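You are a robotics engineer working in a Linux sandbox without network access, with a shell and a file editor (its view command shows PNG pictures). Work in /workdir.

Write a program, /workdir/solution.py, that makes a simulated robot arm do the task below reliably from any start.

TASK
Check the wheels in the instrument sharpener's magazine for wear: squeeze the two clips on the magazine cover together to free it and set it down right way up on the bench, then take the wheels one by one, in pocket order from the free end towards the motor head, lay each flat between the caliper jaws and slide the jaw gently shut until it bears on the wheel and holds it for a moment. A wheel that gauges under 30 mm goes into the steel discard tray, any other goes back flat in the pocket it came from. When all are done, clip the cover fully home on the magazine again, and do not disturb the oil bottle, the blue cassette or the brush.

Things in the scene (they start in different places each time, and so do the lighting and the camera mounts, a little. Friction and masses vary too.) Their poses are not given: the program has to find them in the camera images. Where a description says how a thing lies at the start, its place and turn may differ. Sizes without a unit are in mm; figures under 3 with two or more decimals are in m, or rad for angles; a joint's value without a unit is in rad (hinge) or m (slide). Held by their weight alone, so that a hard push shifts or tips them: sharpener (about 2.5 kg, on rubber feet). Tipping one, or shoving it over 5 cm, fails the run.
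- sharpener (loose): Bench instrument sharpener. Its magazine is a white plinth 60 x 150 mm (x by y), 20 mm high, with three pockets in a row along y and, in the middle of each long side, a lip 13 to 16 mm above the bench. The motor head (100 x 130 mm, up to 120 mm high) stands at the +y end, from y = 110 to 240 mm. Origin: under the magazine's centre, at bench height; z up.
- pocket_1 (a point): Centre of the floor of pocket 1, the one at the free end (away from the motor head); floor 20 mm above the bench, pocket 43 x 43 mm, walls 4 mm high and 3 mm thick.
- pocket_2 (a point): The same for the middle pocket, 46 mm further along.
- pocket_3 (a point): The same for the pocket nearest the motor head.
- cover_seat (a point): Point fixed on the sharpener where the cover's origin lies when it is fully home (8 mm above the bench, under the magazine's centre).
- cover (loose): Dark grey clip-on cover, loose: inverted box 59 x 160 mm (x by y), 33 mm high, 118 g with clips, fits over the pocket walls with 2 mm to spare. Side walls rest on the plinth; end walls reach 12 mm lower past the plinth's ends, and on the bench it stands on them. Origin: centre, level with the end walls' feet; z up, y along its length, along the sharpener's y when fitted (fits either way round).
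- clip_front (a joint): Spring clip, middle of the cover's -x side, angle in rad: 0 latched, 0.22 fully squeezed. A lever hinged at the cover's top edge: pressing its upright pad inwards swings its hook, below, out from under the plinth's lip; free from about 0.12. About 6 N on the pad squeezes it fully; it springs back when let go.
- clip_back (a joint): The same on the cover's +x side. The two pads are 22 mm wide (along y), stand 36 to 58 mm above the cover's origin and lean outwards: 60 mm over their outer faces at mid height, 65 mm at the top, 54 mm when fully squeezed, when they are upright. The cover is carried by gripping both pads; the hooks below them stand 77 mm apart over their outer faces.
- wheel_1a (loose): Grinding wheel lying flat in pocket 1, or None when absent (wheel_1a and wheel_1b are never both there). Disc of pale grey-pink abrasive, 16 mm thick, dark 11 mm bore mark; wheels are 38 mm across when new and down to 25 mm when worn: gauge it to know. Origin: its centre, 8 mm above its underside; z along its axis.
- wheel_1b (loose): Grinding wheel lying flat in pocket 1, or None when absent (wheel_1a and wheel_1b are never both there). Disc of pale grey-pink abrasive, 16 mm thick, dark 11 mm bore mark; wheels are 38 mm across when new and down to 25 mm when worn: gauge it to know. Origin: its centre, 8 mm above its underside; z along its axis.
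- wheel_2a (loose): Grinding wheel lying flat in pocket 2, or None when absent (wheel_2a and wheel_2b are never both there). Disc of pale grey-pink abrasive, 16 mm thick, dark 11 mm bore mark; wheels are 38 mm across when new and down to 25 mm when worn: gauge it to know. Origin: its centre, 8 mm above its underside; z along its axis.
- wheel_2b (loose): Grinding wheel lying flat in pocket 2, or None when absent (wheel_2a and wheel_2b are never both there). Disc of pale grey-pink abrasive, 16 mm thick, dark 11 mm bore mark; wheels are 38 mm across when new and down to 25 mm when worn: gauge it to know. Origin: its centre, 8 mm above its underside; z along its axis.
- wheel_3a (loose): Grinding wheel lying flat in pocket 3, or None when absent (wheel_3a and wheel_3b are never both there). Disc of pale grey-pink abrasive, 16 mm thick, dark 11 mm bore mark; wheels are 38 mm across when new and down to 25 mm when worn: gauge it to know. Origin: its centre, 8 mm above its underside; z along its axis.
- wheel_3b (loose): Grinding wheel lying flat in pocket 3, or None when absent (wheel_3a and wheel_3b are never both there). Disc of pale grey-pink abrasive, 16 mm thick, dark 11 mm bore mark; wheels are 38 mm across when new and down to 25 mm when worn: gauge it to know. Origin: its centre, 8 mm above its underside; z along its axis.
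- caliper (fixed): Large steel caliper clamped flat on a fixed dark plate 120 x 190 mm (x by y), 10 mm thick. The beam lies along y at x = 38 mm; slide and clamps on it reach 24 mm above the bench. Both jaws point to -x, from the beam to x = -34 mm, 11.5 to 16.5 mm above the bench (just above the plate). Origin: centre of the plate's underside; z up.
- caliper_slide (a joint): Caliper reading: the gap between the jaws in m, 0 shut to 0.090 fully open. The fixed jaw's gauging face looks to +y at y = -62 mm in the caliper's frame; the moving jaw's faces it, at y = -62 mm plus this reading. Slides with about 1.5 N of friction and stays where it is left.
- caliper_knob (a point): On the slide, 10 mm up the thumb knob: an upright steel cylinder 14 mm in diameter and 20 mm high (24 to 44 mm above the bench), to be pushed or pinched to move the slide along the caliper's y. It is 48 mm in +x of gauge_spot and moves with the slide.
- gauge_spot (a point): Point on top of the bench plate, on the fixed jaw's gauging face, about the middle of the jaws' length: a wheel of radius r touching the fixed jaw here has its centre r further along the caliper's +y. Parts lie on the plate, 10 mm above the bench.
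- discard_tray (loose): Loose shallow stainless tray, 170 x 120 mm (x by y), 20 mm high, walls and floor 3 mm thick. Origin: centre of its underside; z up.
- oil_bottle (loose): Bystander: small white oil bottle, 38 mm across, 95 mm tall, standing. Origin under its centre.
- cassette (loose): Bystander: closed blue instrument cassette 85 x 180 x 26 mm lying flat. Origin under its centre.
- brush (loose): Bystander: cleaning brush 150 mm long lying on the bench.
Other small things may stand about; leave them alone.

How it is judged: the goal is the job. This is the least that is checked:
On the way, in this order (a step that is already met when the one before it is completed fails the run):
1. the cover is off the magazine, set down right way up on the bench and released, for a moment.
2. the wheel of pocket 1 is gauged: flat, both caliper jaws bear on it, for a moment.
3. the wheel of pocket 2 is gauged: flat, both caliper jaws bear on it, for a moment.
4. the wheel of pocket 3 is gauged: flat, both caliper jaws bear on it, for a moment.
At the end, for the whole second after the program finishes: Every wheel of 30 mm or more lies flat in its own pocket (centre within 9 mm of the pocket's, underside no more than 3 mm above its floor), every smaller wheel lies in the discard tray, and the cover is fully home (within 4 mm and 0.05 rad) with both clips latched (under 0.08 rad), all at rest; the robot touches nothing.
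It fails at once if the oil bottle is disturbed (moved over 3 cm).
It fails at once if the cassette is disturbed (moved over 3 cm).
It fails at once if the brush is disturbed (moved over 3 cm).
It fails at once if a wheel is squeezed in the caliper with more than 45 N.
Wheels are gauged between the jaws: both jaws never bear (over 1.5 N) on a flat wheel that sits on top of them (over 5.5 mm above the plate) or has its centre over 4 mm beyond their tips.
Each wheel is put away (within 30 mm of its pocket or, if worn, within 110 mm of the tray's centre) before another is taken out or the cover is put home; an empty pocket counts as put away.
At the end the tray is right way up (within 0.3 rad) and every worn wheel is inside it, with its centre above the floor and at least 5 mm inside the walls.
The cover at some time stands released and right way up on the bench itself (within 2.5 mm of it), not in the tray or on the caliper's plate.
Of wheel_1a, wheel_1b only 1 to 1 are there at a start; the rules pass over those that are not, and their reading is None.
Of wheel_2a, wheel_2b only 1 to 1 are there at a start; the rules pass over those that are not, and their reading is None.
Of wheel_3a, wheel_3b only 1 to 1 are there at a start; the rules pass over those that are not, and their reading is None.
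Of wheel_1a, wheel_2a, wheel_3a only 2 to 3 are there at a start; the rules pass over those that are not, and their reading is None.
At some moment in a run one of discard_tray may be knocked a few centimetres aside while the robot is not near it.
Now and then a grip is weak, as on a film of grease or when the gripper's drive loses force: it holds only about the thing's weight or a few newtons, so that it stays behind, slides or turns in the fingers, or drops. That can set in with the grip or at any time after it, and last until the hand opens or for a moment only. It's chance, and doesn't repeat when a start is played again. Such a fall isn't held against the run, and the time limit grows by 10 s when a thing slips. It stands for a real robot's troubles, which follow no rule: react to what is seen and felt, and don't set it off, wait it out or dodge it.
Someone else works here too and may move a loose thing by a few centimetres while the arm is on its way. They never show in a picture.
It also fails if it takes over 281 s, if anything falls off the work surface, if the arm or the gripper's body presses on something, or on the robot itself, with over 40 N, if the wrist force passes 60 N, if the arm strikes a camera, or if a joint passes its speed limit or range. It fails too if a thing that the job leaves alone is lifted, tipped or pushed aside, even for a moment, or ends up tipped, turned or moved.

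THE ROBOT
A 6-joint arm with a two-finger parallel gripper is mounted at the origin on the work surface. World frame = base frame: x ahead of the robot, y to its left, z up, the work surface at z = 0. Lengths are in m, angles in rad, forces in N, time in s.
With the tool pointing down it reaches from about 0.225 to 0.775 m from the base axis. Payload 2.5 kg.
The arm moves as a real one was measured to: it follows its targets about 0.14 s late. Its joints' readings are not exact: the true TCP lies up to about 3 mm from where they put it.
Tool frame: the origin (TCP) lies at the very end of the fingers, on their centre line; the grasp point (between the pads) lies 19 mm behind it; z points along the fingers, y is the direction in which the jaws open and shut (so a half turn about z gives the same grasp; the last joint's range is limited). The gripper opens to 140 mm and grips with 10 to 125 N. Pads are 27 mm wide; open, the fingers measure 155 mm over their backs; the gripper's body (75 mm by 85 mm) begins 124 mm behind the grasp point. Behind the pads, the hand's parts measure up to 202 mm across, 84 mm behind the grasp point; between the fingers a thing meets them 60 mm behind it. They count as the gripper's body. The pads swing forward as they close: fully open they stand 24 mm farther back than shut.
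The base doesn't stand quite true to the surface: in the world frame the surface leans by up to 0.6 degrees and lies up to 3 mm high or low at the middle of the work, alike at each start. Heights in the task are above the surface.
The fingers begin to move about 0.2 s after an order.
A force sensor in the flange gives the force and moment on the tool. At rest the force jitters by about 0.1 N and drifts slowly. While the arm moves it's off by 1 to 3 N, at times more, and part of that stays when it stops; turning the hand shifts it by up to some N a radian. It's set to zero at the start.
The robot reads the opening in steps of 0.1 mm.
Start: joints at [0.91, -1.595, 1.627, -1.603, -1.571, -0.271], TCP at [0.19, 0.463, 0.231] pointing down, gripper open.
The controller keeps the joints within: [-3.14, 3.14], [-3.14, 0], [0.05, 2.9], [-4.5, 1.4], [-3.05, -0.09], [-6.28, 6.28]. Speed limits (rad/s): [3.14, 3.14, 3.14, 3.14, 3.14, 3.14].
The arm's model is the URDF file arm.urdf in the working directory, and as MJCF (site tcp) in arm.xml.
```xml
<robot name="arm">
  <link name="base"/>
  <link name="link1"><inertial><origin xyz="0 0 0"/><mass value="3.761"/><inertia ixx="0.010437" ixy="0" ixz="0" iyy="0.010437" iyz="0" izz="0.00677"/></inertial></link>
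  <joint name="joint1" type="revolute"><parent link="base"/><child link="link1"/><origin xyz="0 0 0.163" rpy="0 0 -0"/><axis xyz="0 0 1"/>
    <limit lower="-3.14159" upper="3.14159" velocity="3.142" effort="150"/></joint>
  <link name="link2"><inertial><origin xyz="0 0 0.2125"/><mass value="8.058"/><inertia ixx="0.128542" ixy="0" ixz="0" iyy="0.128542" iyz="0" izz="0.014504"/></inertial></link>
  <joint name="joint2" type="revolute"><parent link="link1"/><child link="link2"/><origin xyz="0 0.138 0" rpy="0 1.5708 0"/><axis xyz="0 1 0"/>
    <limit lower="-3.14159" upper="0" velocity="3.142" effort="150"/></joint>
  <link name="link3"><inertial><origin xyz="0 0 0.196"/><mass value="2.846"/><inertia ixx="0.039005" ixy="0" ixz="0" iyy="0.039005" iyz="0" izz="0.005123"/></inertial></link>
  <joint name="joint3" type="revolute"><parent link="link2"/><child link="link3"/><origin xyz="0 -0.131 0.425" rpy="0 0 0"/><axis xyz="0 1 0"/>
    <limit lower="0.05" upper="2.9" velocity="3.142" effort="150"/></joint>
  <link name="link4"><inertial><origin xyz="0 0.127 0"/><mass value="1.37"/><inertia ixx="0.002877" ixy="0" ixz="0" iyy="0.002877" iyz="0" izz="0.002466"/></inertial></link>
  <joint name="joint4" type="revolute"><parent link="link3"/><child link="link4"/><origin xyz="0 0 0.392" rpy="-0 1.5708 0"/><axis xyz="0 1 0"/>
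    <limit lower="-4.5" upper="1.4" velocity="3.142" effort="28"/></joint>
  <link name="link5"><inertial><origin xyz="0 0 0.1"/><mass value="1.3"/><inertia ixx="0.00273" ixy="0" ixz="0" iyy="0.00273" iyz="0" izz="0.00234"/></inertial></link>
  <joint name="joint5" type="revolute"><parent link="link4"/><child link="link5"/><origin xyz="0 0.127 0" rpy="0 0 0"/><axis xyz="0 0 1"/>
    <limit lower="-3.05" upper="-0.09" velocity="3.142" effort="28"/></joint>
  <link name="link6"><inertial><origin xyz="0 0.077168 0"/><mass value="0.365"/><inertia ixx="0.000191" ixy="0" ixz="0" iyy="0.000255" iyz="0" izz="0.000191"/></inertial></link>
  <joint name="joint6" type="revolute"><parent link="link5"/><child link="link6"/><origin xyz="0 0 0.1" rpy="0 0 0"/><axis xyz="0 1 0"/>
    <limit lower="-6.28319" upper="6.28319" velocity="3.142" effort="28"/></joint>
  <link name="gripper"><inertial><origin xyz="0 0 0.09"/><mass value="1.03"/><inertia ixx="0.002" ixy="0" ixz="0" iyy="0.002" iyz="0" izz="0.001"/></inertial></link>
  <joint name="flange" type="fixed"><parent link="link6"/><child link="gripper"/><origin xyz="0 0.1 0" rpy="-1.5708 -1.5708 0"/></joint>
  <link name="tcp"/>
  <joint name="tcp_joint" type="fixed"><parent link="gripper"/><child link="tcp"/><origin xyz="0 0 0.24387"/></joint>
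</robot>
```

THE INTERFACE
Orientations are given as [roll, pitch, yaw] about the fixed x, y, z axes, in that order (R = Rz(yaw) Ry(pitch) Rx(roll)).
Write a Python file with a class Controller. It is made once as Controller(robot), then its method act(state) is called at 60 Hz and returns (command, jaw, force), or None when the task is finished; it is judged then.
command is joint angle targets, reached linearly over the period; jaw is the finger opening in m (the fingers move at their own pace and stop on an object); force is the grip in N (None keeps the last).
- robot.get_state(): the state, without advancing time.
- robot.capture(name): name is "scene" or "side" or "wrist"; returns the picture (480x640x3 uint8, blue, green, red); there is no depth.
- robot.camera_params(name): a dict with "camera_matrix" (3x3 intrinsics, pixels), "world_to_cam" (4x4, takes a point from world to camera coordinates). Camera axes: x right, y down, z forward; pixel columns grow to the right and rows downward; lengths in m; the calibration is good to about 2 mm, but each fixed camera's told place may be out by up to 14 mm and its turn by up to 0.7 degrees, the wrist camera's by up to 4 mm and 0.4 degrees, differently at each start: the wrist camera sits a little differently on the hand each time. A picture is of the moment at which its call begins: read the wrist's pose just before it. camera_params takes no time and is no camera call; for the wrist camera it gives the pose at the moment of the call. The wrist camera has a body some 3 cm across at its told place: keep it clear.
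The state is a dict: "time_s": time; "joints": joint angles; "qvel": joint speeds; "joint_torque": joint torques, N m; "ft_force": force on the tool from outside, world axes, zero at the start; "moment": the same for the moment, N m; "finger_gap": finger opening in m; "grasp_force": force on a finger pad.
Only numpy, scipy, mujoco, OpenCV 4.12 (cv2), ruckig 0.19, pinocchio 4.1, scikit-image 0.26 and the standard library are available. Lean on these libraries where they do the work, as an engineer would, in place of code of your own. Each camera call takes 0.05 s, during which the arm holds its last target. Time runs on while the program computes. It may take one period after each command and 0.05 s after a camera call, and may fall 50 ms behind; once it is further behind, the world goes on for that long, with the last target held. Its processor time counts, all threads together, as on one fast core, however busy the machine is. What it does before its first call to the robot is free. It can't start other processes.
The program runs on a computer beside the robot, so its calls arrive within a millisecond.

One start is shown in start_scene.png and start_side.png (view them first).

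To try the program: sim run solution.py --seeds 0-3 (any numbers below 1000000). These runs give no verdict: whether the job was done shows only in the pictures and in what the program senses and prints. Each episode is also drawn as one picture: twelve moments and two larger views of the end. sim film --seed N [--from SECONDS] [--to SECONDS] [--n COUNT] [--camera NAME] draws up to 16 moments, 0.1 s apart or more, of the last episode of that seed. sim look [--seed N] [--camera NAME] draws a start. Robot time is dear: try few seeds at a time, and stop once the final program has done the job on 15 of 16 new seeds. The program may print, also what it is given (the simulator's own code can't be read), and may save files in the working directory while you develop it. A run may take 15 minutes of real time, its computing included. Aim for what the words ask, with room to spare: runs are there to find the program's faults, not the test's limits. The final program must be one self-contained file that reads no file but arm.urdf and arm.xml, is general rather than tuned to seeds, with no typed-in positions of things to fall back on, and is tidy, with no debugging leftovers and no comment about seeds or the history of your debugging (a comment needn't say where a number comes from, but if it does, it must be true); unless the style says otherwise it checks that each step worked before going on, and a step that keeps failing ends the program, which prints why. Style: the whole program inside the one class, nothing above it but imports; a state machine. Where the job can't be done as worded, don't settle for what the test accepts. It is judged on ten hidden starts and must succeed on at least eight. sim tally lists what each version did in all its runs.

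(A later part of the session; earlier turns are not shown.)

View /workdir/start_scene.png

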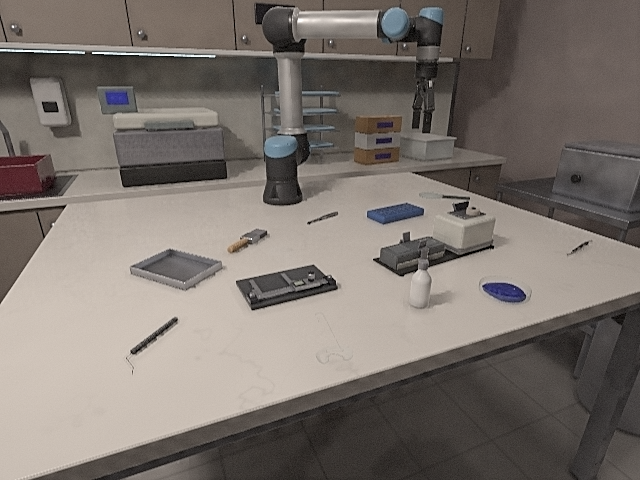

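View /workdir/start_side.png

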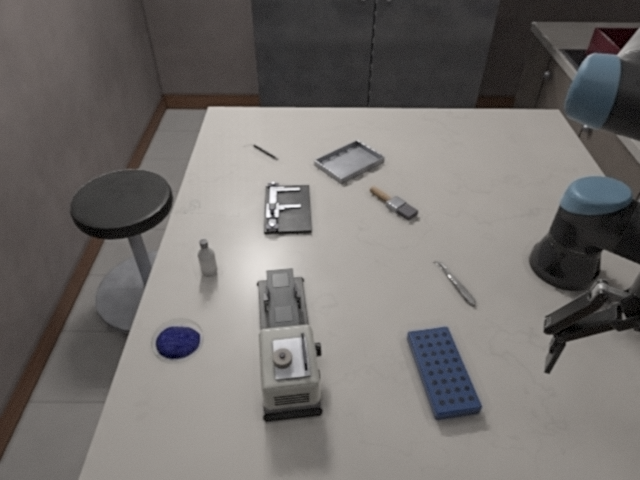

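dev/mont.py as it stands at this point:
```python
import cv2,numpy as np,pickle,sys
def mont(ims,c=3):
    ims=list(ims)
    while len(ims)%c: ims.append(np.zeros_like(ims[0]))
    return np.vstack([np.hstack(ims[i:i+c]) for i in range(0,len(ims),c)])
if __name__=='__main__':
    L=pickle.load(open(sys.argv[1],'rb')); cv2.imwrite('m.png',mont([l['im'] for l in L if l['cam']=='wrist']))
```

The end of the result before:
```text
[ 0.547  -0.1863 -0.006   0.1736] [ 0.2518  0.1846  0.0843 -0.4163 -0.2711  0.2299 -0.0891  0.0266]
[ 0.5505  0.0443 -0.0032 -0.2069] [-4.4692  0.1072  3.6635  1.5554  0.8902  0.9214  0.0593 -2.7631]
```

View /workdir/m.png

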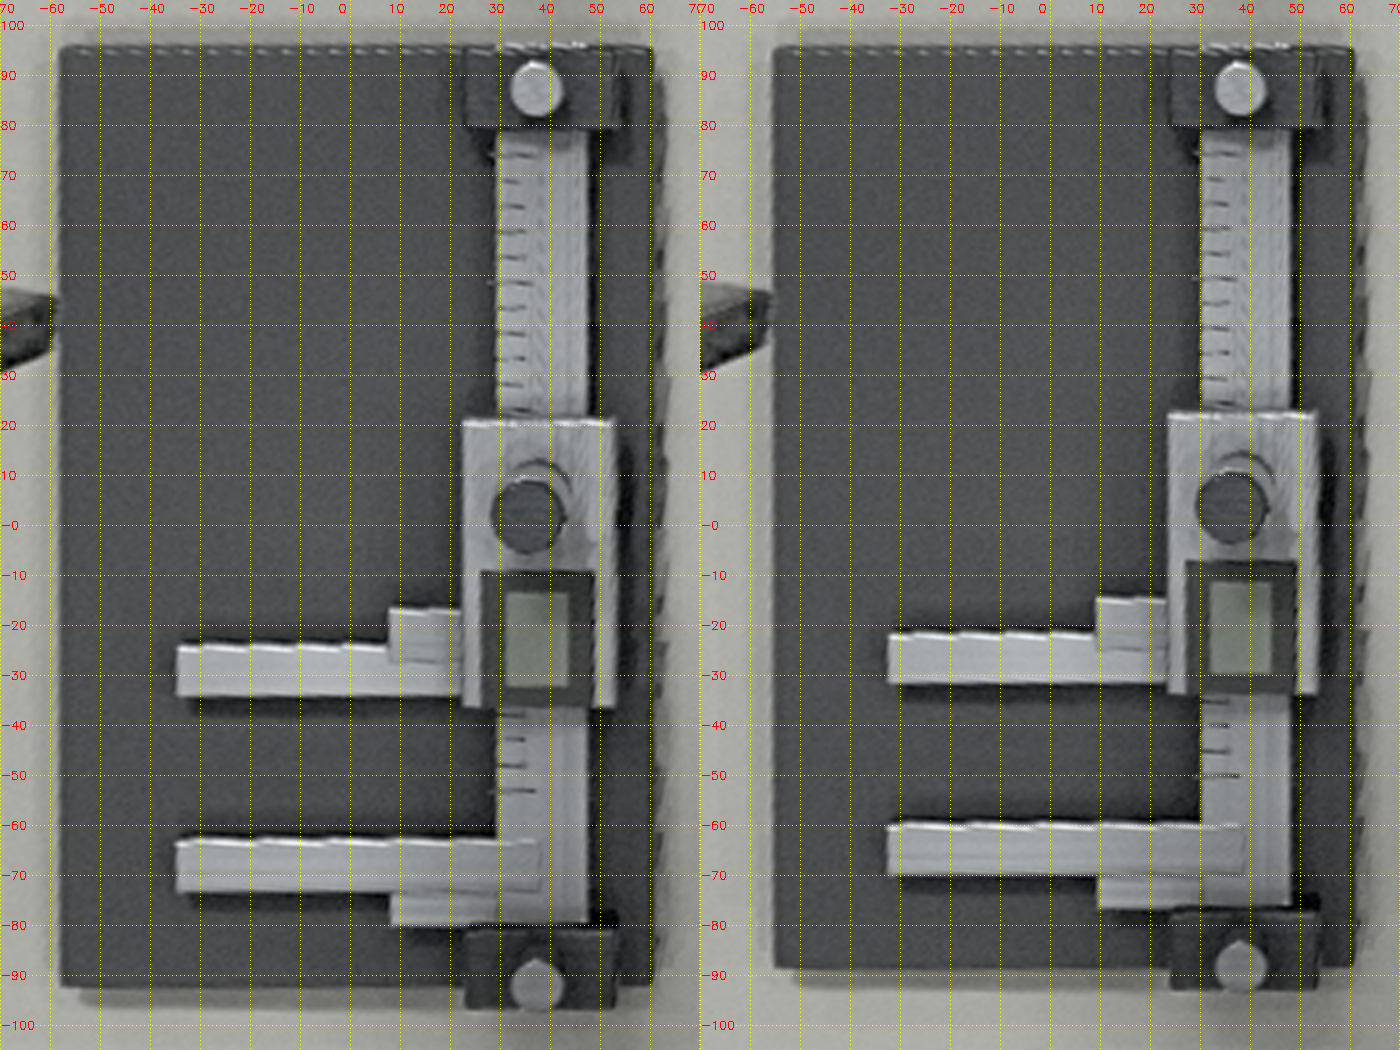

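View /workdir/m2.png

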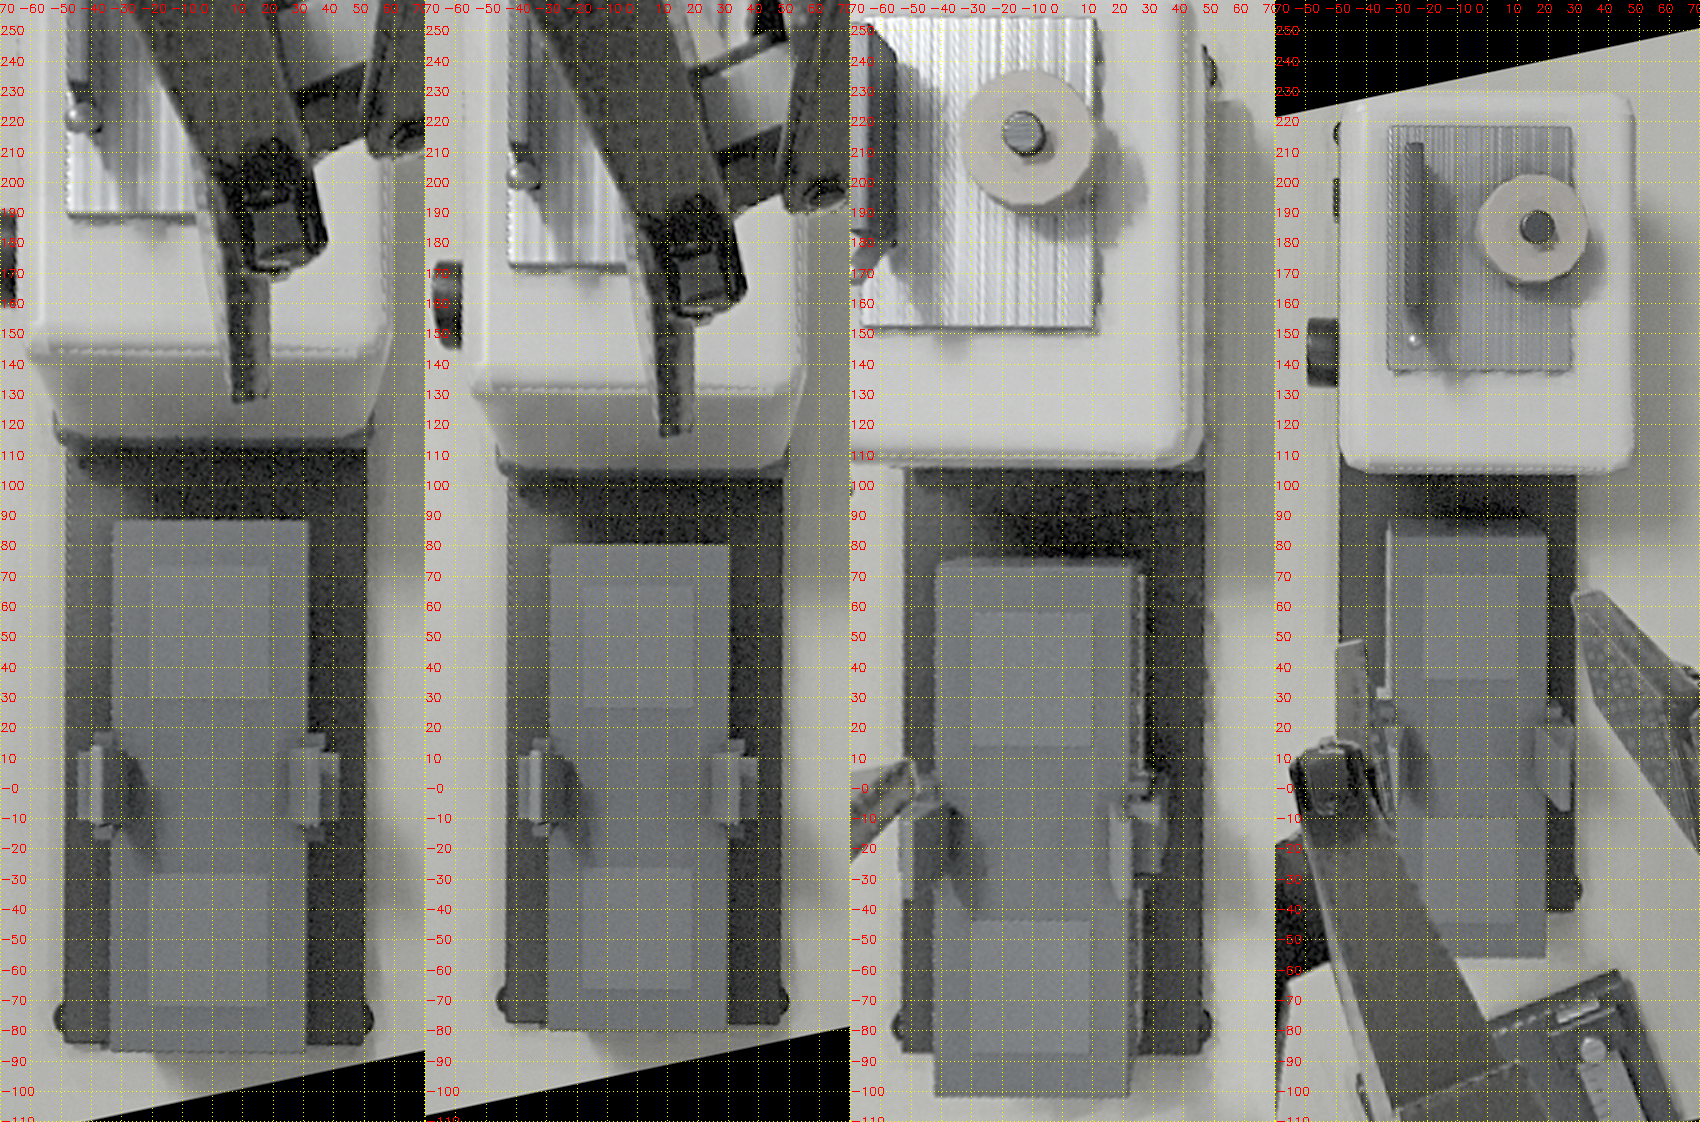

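```bash
cd /workdir; cat > dev/core.py <<'E'
import itertools
from types import SimpleNamespace

import cv2
import mujoco
import numpy as np
import ruckig
from scipy.optimize import least_squares
from scipy.spatial.transform import Rotation


class Controller:
    # ------------------------------------------------------------------ edge models

    @staticmethod
    def line(a, b, z, bright, foot=None, slides=False, step=0.004):
        a, b = np.array(a) / 1000, np.array(b) / 1000
        length = np.linalg.norm(b - a)
        count = max(2, round(length / step))
        normal = np.array([b[1] - a[1], a[0] - b[0]]) / length
        rest = [z / 1000, (z if foot is None else foot) / 1000, *normal, bright, 0, slides]
        return np.array([[*(a + (b - a) * (i + 0.5) / count), *rest] for i in range(count)])

    @classmethod
    def box(cls, x0, x1, y0, y1, z, bright, **options):
        corners = [(x0, y0), (x1, y0), (x1, y1), (x0, y1), (x0, y0)]
        return np.vstack([cls.line(a, b, z, bright, **options) for a, b in itertools.pairwise(corners)])

    @staticmethod
    def circle(radius, z, bright, count, grows=False):
        angles = np.linspace(0, 2 * np.pi, count, endpoint=False)
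        return np.array([[radius / 1000 * c, radius / 1000 * s, z / 1000, z / 1000, c, s, bright, c * grows, s * grows]
                         for c, s in zip(np.cos(angles), np.sin(angles))])

    def build_models(self):
        line, box = self.line, self.box
        plate = box(-60, 60, -95, 95, 10, 1, foot=0, step=0.006)
        plate = plate[(np.abs(plate[:, 0] - 0.038) > 0.02) | (plate[:, 5] == 0)]
        frame = np.vstack([plate,
                           line((-32, -72), (6, -72), 16.5, -1), line((20, -62), (-32, -62), 16.5, -1),
                           line((-34, -64), (-34, -70), 16.5, -1),
                           line((47, -78), (47, -66), 16.5, -1), line((47, 52), (47, 76), 16.5, -1), line((29, 76), (29, 52), 16.5, -1)])
        slide = np.vstack([line((-32, -62), (20, -62), 16.5, -1, slides=True), line((6, -52), (-32, -52), 16.5, -1, slides=True),
                           line((-34, -54), (-34, -60), 16.5, -1, slides=True),
                           line((53, -62), (53, -10), 24, -1, slides=True), line((23, -10), (23, -42), 24, -1, slides=True)])
        cover = box(-29.5, 29.5, -80, 80, 33, 0)
        cover = cover[np.abs(cover[:, 1]) > 0.02]
        base = np.vstack([line((50, -68), (50, 100), 8, 1, foot=3, step=.006), line((-50, 100), (-50, -68), 8, 1, foot=3, step=.006),
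                          line((-46, -85), (46, -85), 8, 1, foot=3)])
        seated = cover.copy(); seated[:, 2:4] += 0.008
        table = box(-30, 30, 135, 215, 95, 0, step=0.008)
        self.models = dict(frame=frame, caliper=np.vstack([frame, slide]), cover=cover, base=base, table=table,
                           sharpener=np.vstack([base, seated, table]),
                           tray=box(-85, 85, -60, 60, 20, 0, step=0.006))

    # ------------------------------------------------------------------ vision

    @staticmethod
    def matrix(pose):
        T = np.eye(4)
        T[:3, :3] = Rotation.from_euler("xyz", pose[3:6]).as_matrix()
        T[:3, 3] = pose[:3]
        return T

    @classmethod
    def place(cls, pose, points):
        T = cls.matrix(pose)
        return np.asarray(points) @ T[:3, :3].T + T[:3, 3]

    @staticmethod
    def setback(gap):
        return 0.1 * (np.sqrt(1 - 0.05 ** 2) - np.sqrt(1 - (gap / 0.2 - 0.05) ** 2))

    def project(self, view, points, mount=None):
        camera = view.camera @ self.matrix(self.mount if mount is None else mount)
        rays = (points - camera[:3, 3]) @ camera[:3, :3] @ view.K.T
        return rays[..., :2] / rays[..., 2:]

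    def make_view(self, image, K, camera, hand, gap):
        view = SimpleNamespace(image=image, K=K, camera=camera)
        grey = cv2.cvtColor(image, cv2.COLOR_BGR2GRAY).astype(np.float32)
        view.grey = cv2.GaussianBlur(grey, (0, 0), 0.7) * (160 / np.percentile(grey, 75))
        view.clear = np.zeros(grey.shape, np.uint8)
        view.clear[3:-3, 3:-3] = 1
        tip, y = -self.setback(gap), gap / 2
        pad = [(y, tip), (y + 0.008, tip), (y + 0.011, tip - 0.066), (y, tip - 0.066)]
        links = [(y + 0.002, tip - 0.062), (y + 0.036, tip - 0.068), (0.07, -0.15), (0.006, -0.15), (y - 0.002, tip - 0.075)]
        for side, (outline, half) in itertools.product((-1, 1), ((pad, 0.0135), (links, 0.018))):
            points = np.array([(x, side * a, b) for a, b in outline for x in (-half, half)])
            hull = cv2.convexHull(self.project(view, points @ hand[:3, :3].T + hand[:3, 3]).round().astype(np.int32))
            cv2.fillConvexPoly(view.clear, hull, 0)
            cv2.polylines(view.clear, [hull], True, 0, 9)
        return view

    def sample(self, picture, pixels, mode=cv2.INTER_LINEAR):
        return cv2.remap(picture, pixels.astype(np.float32), None, mode)

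    @staticmethod
    def grid(centre, half, cell):
        xs, ys = (c + cell * np.arange(-round(h / cell), round(h / cell) + 1) for c, h in zip(centre, np.broadcast_to(half, 2)))
        return np.stack(np.meshgrid(xs, ys, indexing="ij"), -1)

    def rectify(self, view, picture, grid, z):
        pixels = self.project(view, np.dstack([grid, np.full(grid.shape[:2], z)]))
        return self.sample(picture, pixels), self.sample(view.clear, pixels, cv2.INTER_NEAREST)

    def search(self, model, views, centre, half, z, yaws, cell=0.003, size=0.0, count=4):
        xy = model[:, :2] + size * model[:, 7:9]
        margin = int(np.linalg.norm(xy, axis=1).max() / cell) + 2
        grid = self.grid(centre, np.add(half, margin * cell), cell)
        rows, cols = np.array(grid.shape[:2]) - 2 * margin
        slopes = {}
        for level in np.unique(model[:, 2]):
            total, seen = 0, 0
            for view in views:
                top, clear = self.rectify(view, view.grey, grid, z + level)
                top = cv2.GaussianBlur(np.log(top + 20), (0, 0), 0.8)
                clear = cv2.erode(clear, np.ones((5, 5)))
                slope = np.array(np.gradient(top))
                total = total + clear * slope / (np.linalg.norm(slope, axis=0) + 0.03)
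                seen = seen + clear
            slopes[level] = (total / np.maximum(seen, 1)).astype(np.float32)
        responses = {}

        def response(level, sector, bright):
            if (level, sector, bright) not in responses:
                c, s = np.cos(sector * np.pi / 12), np.sin(sector * np.pi / 12)
                gx, gy = slopes[level]
                along, across = float(c) * gx + float(s) * gy, float(c) * gy - float(s) * gx
                along = along * float(bright) if bright else np.abs(along)
                responses[level, sector, bright] = np.maximum(along - np.abs(across), 0)
            return responses[level, sector, bright]

        best, best_yaw = np.zeros((rows, cols), np.float32), np.zeros((rows, cols))
        for yaw in yaws:
            turned = (xy[:, 0] + 1j * xy[:, 1]) * np.exp(1j * yaw) / cell + margin * (1 + 1j)
            sectors = np.round((np.arctan2(model[:, 5], model[:, 4]) + yaw) * 12 / np.pi) % 24
            score = np.zeros_like(best)
            for point, sector, row in zip(turned, sectors, model):
                i, j = round(point.real), round(point.imag)
                score += response(row[2], sector, row[6])[i:i + rows, j:j + cols]
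            best_yaw[score > best] = yaw
            best = np.maximum(best, score)
        found = []
        for _ in range(count):
            i, j = np.unravel_index(best.argmax(), best.shape)
            found.append((best[i, j] / len(model), np.array([*grid[i + margin, j + margin], z, 0, 0, best_yaw[i, j], size])))
            cv2.circle(best, (int(j), int(i)), round(0.012 / cell), 0, -1)
        return found

    def outline(self, model, view, pose):
        local = model[:, :3].copy()
        local[:, :2] += pose[6] * model[:, 7:9]
        eye = np.linalg.solve(self.matrix(pose), view.camera[:, 3])
        facing = np.sum((eye[:2] - local[:, :2]) * model[:, 4:6], axis=1) > 0
        local[facing, 2] = model[facing, 3]
        return local

    def match_edges(self, model, view, pose, mount, reach):
        local = self.outline(model, view, pose)
        flat = np.zeros((len(model), 1))
        pixels, ahead, aside = (self.project(view, self.place(pose, local + 0.001 * shift), mount) for shift in
                                (0, np.hstack([model[:, 4:6], flat]), np.hstack([-model[:, 5:6], model[:, 4:5], flat])))
        tangent = (aside - pixels) / np.linalg.norm(aside - pixels, axis=1, keepdims=True)
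        normal = tangent[:, ::-1] * [1, -1]
        normal *= np.sign(np.sum(normal * (ahead - pixels), axis=1, keepdims=True))
        steps = np.arange(-reach - 1, reach + 1.01, 0.5)
        rays = pixels[:, None] + steps[:, None] * normal[:, None]
        profile = np.mean([self.sample(view.grey, rays + k * tangent[:, None]) for k in (-1.5, 0, 1.5)], axis=0)
        visible = self.sample(view.clear, rays, cv2.INTER_NEAREST).all(axis=1)
        slope, steps = profile[:, 2:] - profile[:, :-2], steps[1:-1]
        slope = np.where(model[:, 6:7] == 0, np.abs(slope), slope * model[:, 6:7])
        before, here, after = slope[:, :-2], slope[:, 1:-1], slope[:, 2:]
        merit = np.where((here >= before) & (here > after) & (here > 2.5), np.sqrt(np.abs(here)), 0)
        merit *= np.exp(-0.5 * (steps[1:-1] / reach) ** 2)
        peak = np.arange(len(model)), merit.argmax(axis=1)
        bend = np.minimum(before[peak] - 2 * here[peak] + after[peak], -1e-6)
        offset = steps[1:-1][peak[1]] + 0.25 * (before[peak] - after[peak]) / bend
        hit = visible & (merit[peak] > 0)
        return SimpleNamespace(view=view, local=local[hit], moves=model[hit, 7:9], size=pose[6], normal=normal[hit], hit=hit,
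                               pixels=(pixels + offset[:, None] * normal)[hit], visible=visible.sum())

    def fit(self, model, views, guess, spread, reaches=(6, 3, 2), calibrate=False):
        start = np.r_[guess, self.mount]
        spread = np.r_[spread, np.array([0.003] * 3 + [0.005] * 3) * calibrate]
        free = spread > 0

        def unpack(u):
            x = start.copy()
            x[free] += u * spread[free]
            return x[:7], x[7:]

        def misses(u):
            pose, mount = unpack(u)
            out = []
            for m in matches:
                local = m.local.copy()
                local[:, :2] += (pose[6] - m.size) * m.moves
                out.append(np.sum((self.project(m.view, self.place(pose, local), mount) - m.pixels) * m.normal, axis=1))
            return np.concatenate(out)

        def cost(u):
            r = misses(u) / scale
            return np.r_[np.sign(r) * np.sqrt(np.log1p(r * r)) * scale / 0.6, u]

        u = np.zeros(free.sum())
        for reach in reaches:
            matches = [self.match_edges(model, view, *unpack(u), reach) for view in views]
            scale = reach / 4
            u = least_squares(cost, u, max_nfev=12, xtol=1e-3, ftol=1e-4).x
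        pose, mount = unpack(u)
        visible = max(sum(m.visible for m in matches), 0.4 * len(model) * len(views))
        return SimpleNamespace(pose=pose, mount=mount, quality=np.sum(np.abs(misses(u)) < 1.0) / visible, matches=matches, res=misses(u))
E
cat > dev/t1.py <<'E'
import sys,time,pickle; sys.path.insert(0,'dev')
from core import *
from mont import mont
np.set_printoptions(precision=4,suppress=True,linewidth=150)
def load(c,f):
    L=pickle.load(open(f,'rb'))
    return [c.make_view(l['im'],l['K'],np.linalg.inv(l['W']),l['T'],l['st']['finger_gap']) for l in L if l['cam']=='wrist']
def draw(c,v,items,s=1):
    im=v.image.copy(); im[(cv2.morphologyEx(v.clear,cv2.MORPH_GRADIENT,np.ones((2,2)))>0)]=(255,0,0)
    im=cv2.resize(im,None,fx=s,fy=s,interpolation=cv2.INTER_CUBIC)
    for m,p in items:
        for u in c.project(v,c.place(p,c.outline(m,v,p))): cv2.circle(im,tuple(np.round((u+.5)*s-.5).astype(int)),1,(0,0,255),-1)
    return im
if __name__=='__main__':
  ims=[]
  for k in range(4):
    c=Controller(); c.mount=np.zeros(6); c.build_models(); V=load(c,f'data/s{k}.pkl'); items=[]
    for n,span in (('frame',2),('sharpener',2),('tray',1)):
        t=time.time(); F=c.search(c.models[n],V[:3],(.55,0),(.25,.5),0,np.arange(0,span*np.pi,.05)); t1=time.time()-t
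        R=[c.fit(c.models[n],V[:3],p,[.01,.01,.004,0,0,.05,0]) for s,p in F]
        print(k,n,round(t1,2),round(time.time()-t,2),[(round(float(s),2),round(float(r.quality),2)) for (s,p),r in zip(F,R)],R[0].pose)
        items.append((c.models[n],R[0].pose))
        if n=='sharpener':
            r=c.fit(c.models['table'],V[:2],R[0].pose,[.01,.01,.01,0,0,.05,0]); print('  table',np.linalg.solve(c.matrix(R[0].pose),np.r_[r.pose[:3],1]),r.quality)
    ims+=[draw(c,V[i],items) for i in (1,2,7 if k else 8)]
  cv2.imwrite('m.png',mont(ims))
E
python3 dev/t1.py
```

View /workdir/m.png

```text
0 frame 2.21 2.38 [(0.72, 0.9), (0.5, 0.56), (0.47, 0.52), (0.46, 0.47)] [ 0.5479 -0.1844 -0.0032  0.      0.      0.1739  0.    ]
0 sharpener 2.79 2.98 [(0.54, 0.77), (0.51, 0.58), (0.48, 0.52), (0.45, 0.65)] [ 0.5465  0.0425 -0.003   0.      0.      6.0706  0.    ]
  table [-0.0034  0.0033 -0.0114  1.    ] 0.4722222222222222
0 tray 0.17 0.35 [(0.64, 0.67), (0.6, 0.54), (0.56, 0.48), (0.54, 0.78)] [ 0.5459 -0.1735 -0.014   0.      0.      1.7452  0.    ]
1 frame 1.0 1.17 [(0.74, 1.0), (0.48, 0.67), (0.46, 0.65), (0.46, 0.57)] [ 0.5167 -0.1344 -0.0032  0.      0.      0.0513  0.    ]
1 sharpener 2.69 2.85 [(0.62, 0.77), (0.53, 0.61), (0.49, 0.54), (0.46, 0.5)] [ 0.6268  0.2251 -0.0037  0.      0.      0.0647  0.    ]
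  table [-0.0034 -0.0057  0.0067  1.    ] 0.5277777777777778
1 tray 0.16 0.34 [(0.63, 0.83), (0.61, 0.73), (0.6, 0.62), (0.5, 0.7)] [ 0.5161 -0.1238 -0.0142  0.      0.      1.6221  0.    ]
2 frame 0.48 0.67 [(0.71, 0.9), (0.5, 0.6), (0.49, 0.57), (0.49, 0.58)] [ 0.5094 -0.0468 -0.0019  0.      0.      0.0865  0.    ]
2 sharpener 0.82 1.13 [(0.63, 0.74), (0.54, 0.48), (0.52, 0.55), (0.51, 0.45)] [ 0.6376  0.1546 -0.0032  0.      0.      0.0355  0.    ]
  table [-0.0137  0.0006 -0.0053  1.    ] 0.37735849056603776
2 tray 0.22 0.46 [(0.64, 0.77), (0.62, 0.74), (0.59, 0.85), (0.58, 0.64)] [ 0.5086 -0.0368 -0.0126  0.      0.      1.6574  0.    ]
3 frame 0.59 0.76 [(0.7, 0.87), (0.49, 0.57), (0.48, 0.55), (0.42, 0.56)] [ 0.442  -0.0422 -0.0039  0.      0.      0.1375  0.    ]
3 sharpener 2.87 3.2 [(0.56, 0.77), (0.49, 0.62), (0.48, 0.62), (0.47, 0.33)] [ 0.6138  0.0461 -0.0061  0.      0.      6.1028  0.    ]
  table [-0.0004 -0.0023  0.0016  1.    ] 0.3888888888888889
3 tray 0.16 0.31 [(0.63, 0.82), (0.6, 0.77), (0.59, 0.8), (0.58, 0.69)] [ 0.5428 -0.3668 -0.0165  0.      0.      0.059   0.    ]
```

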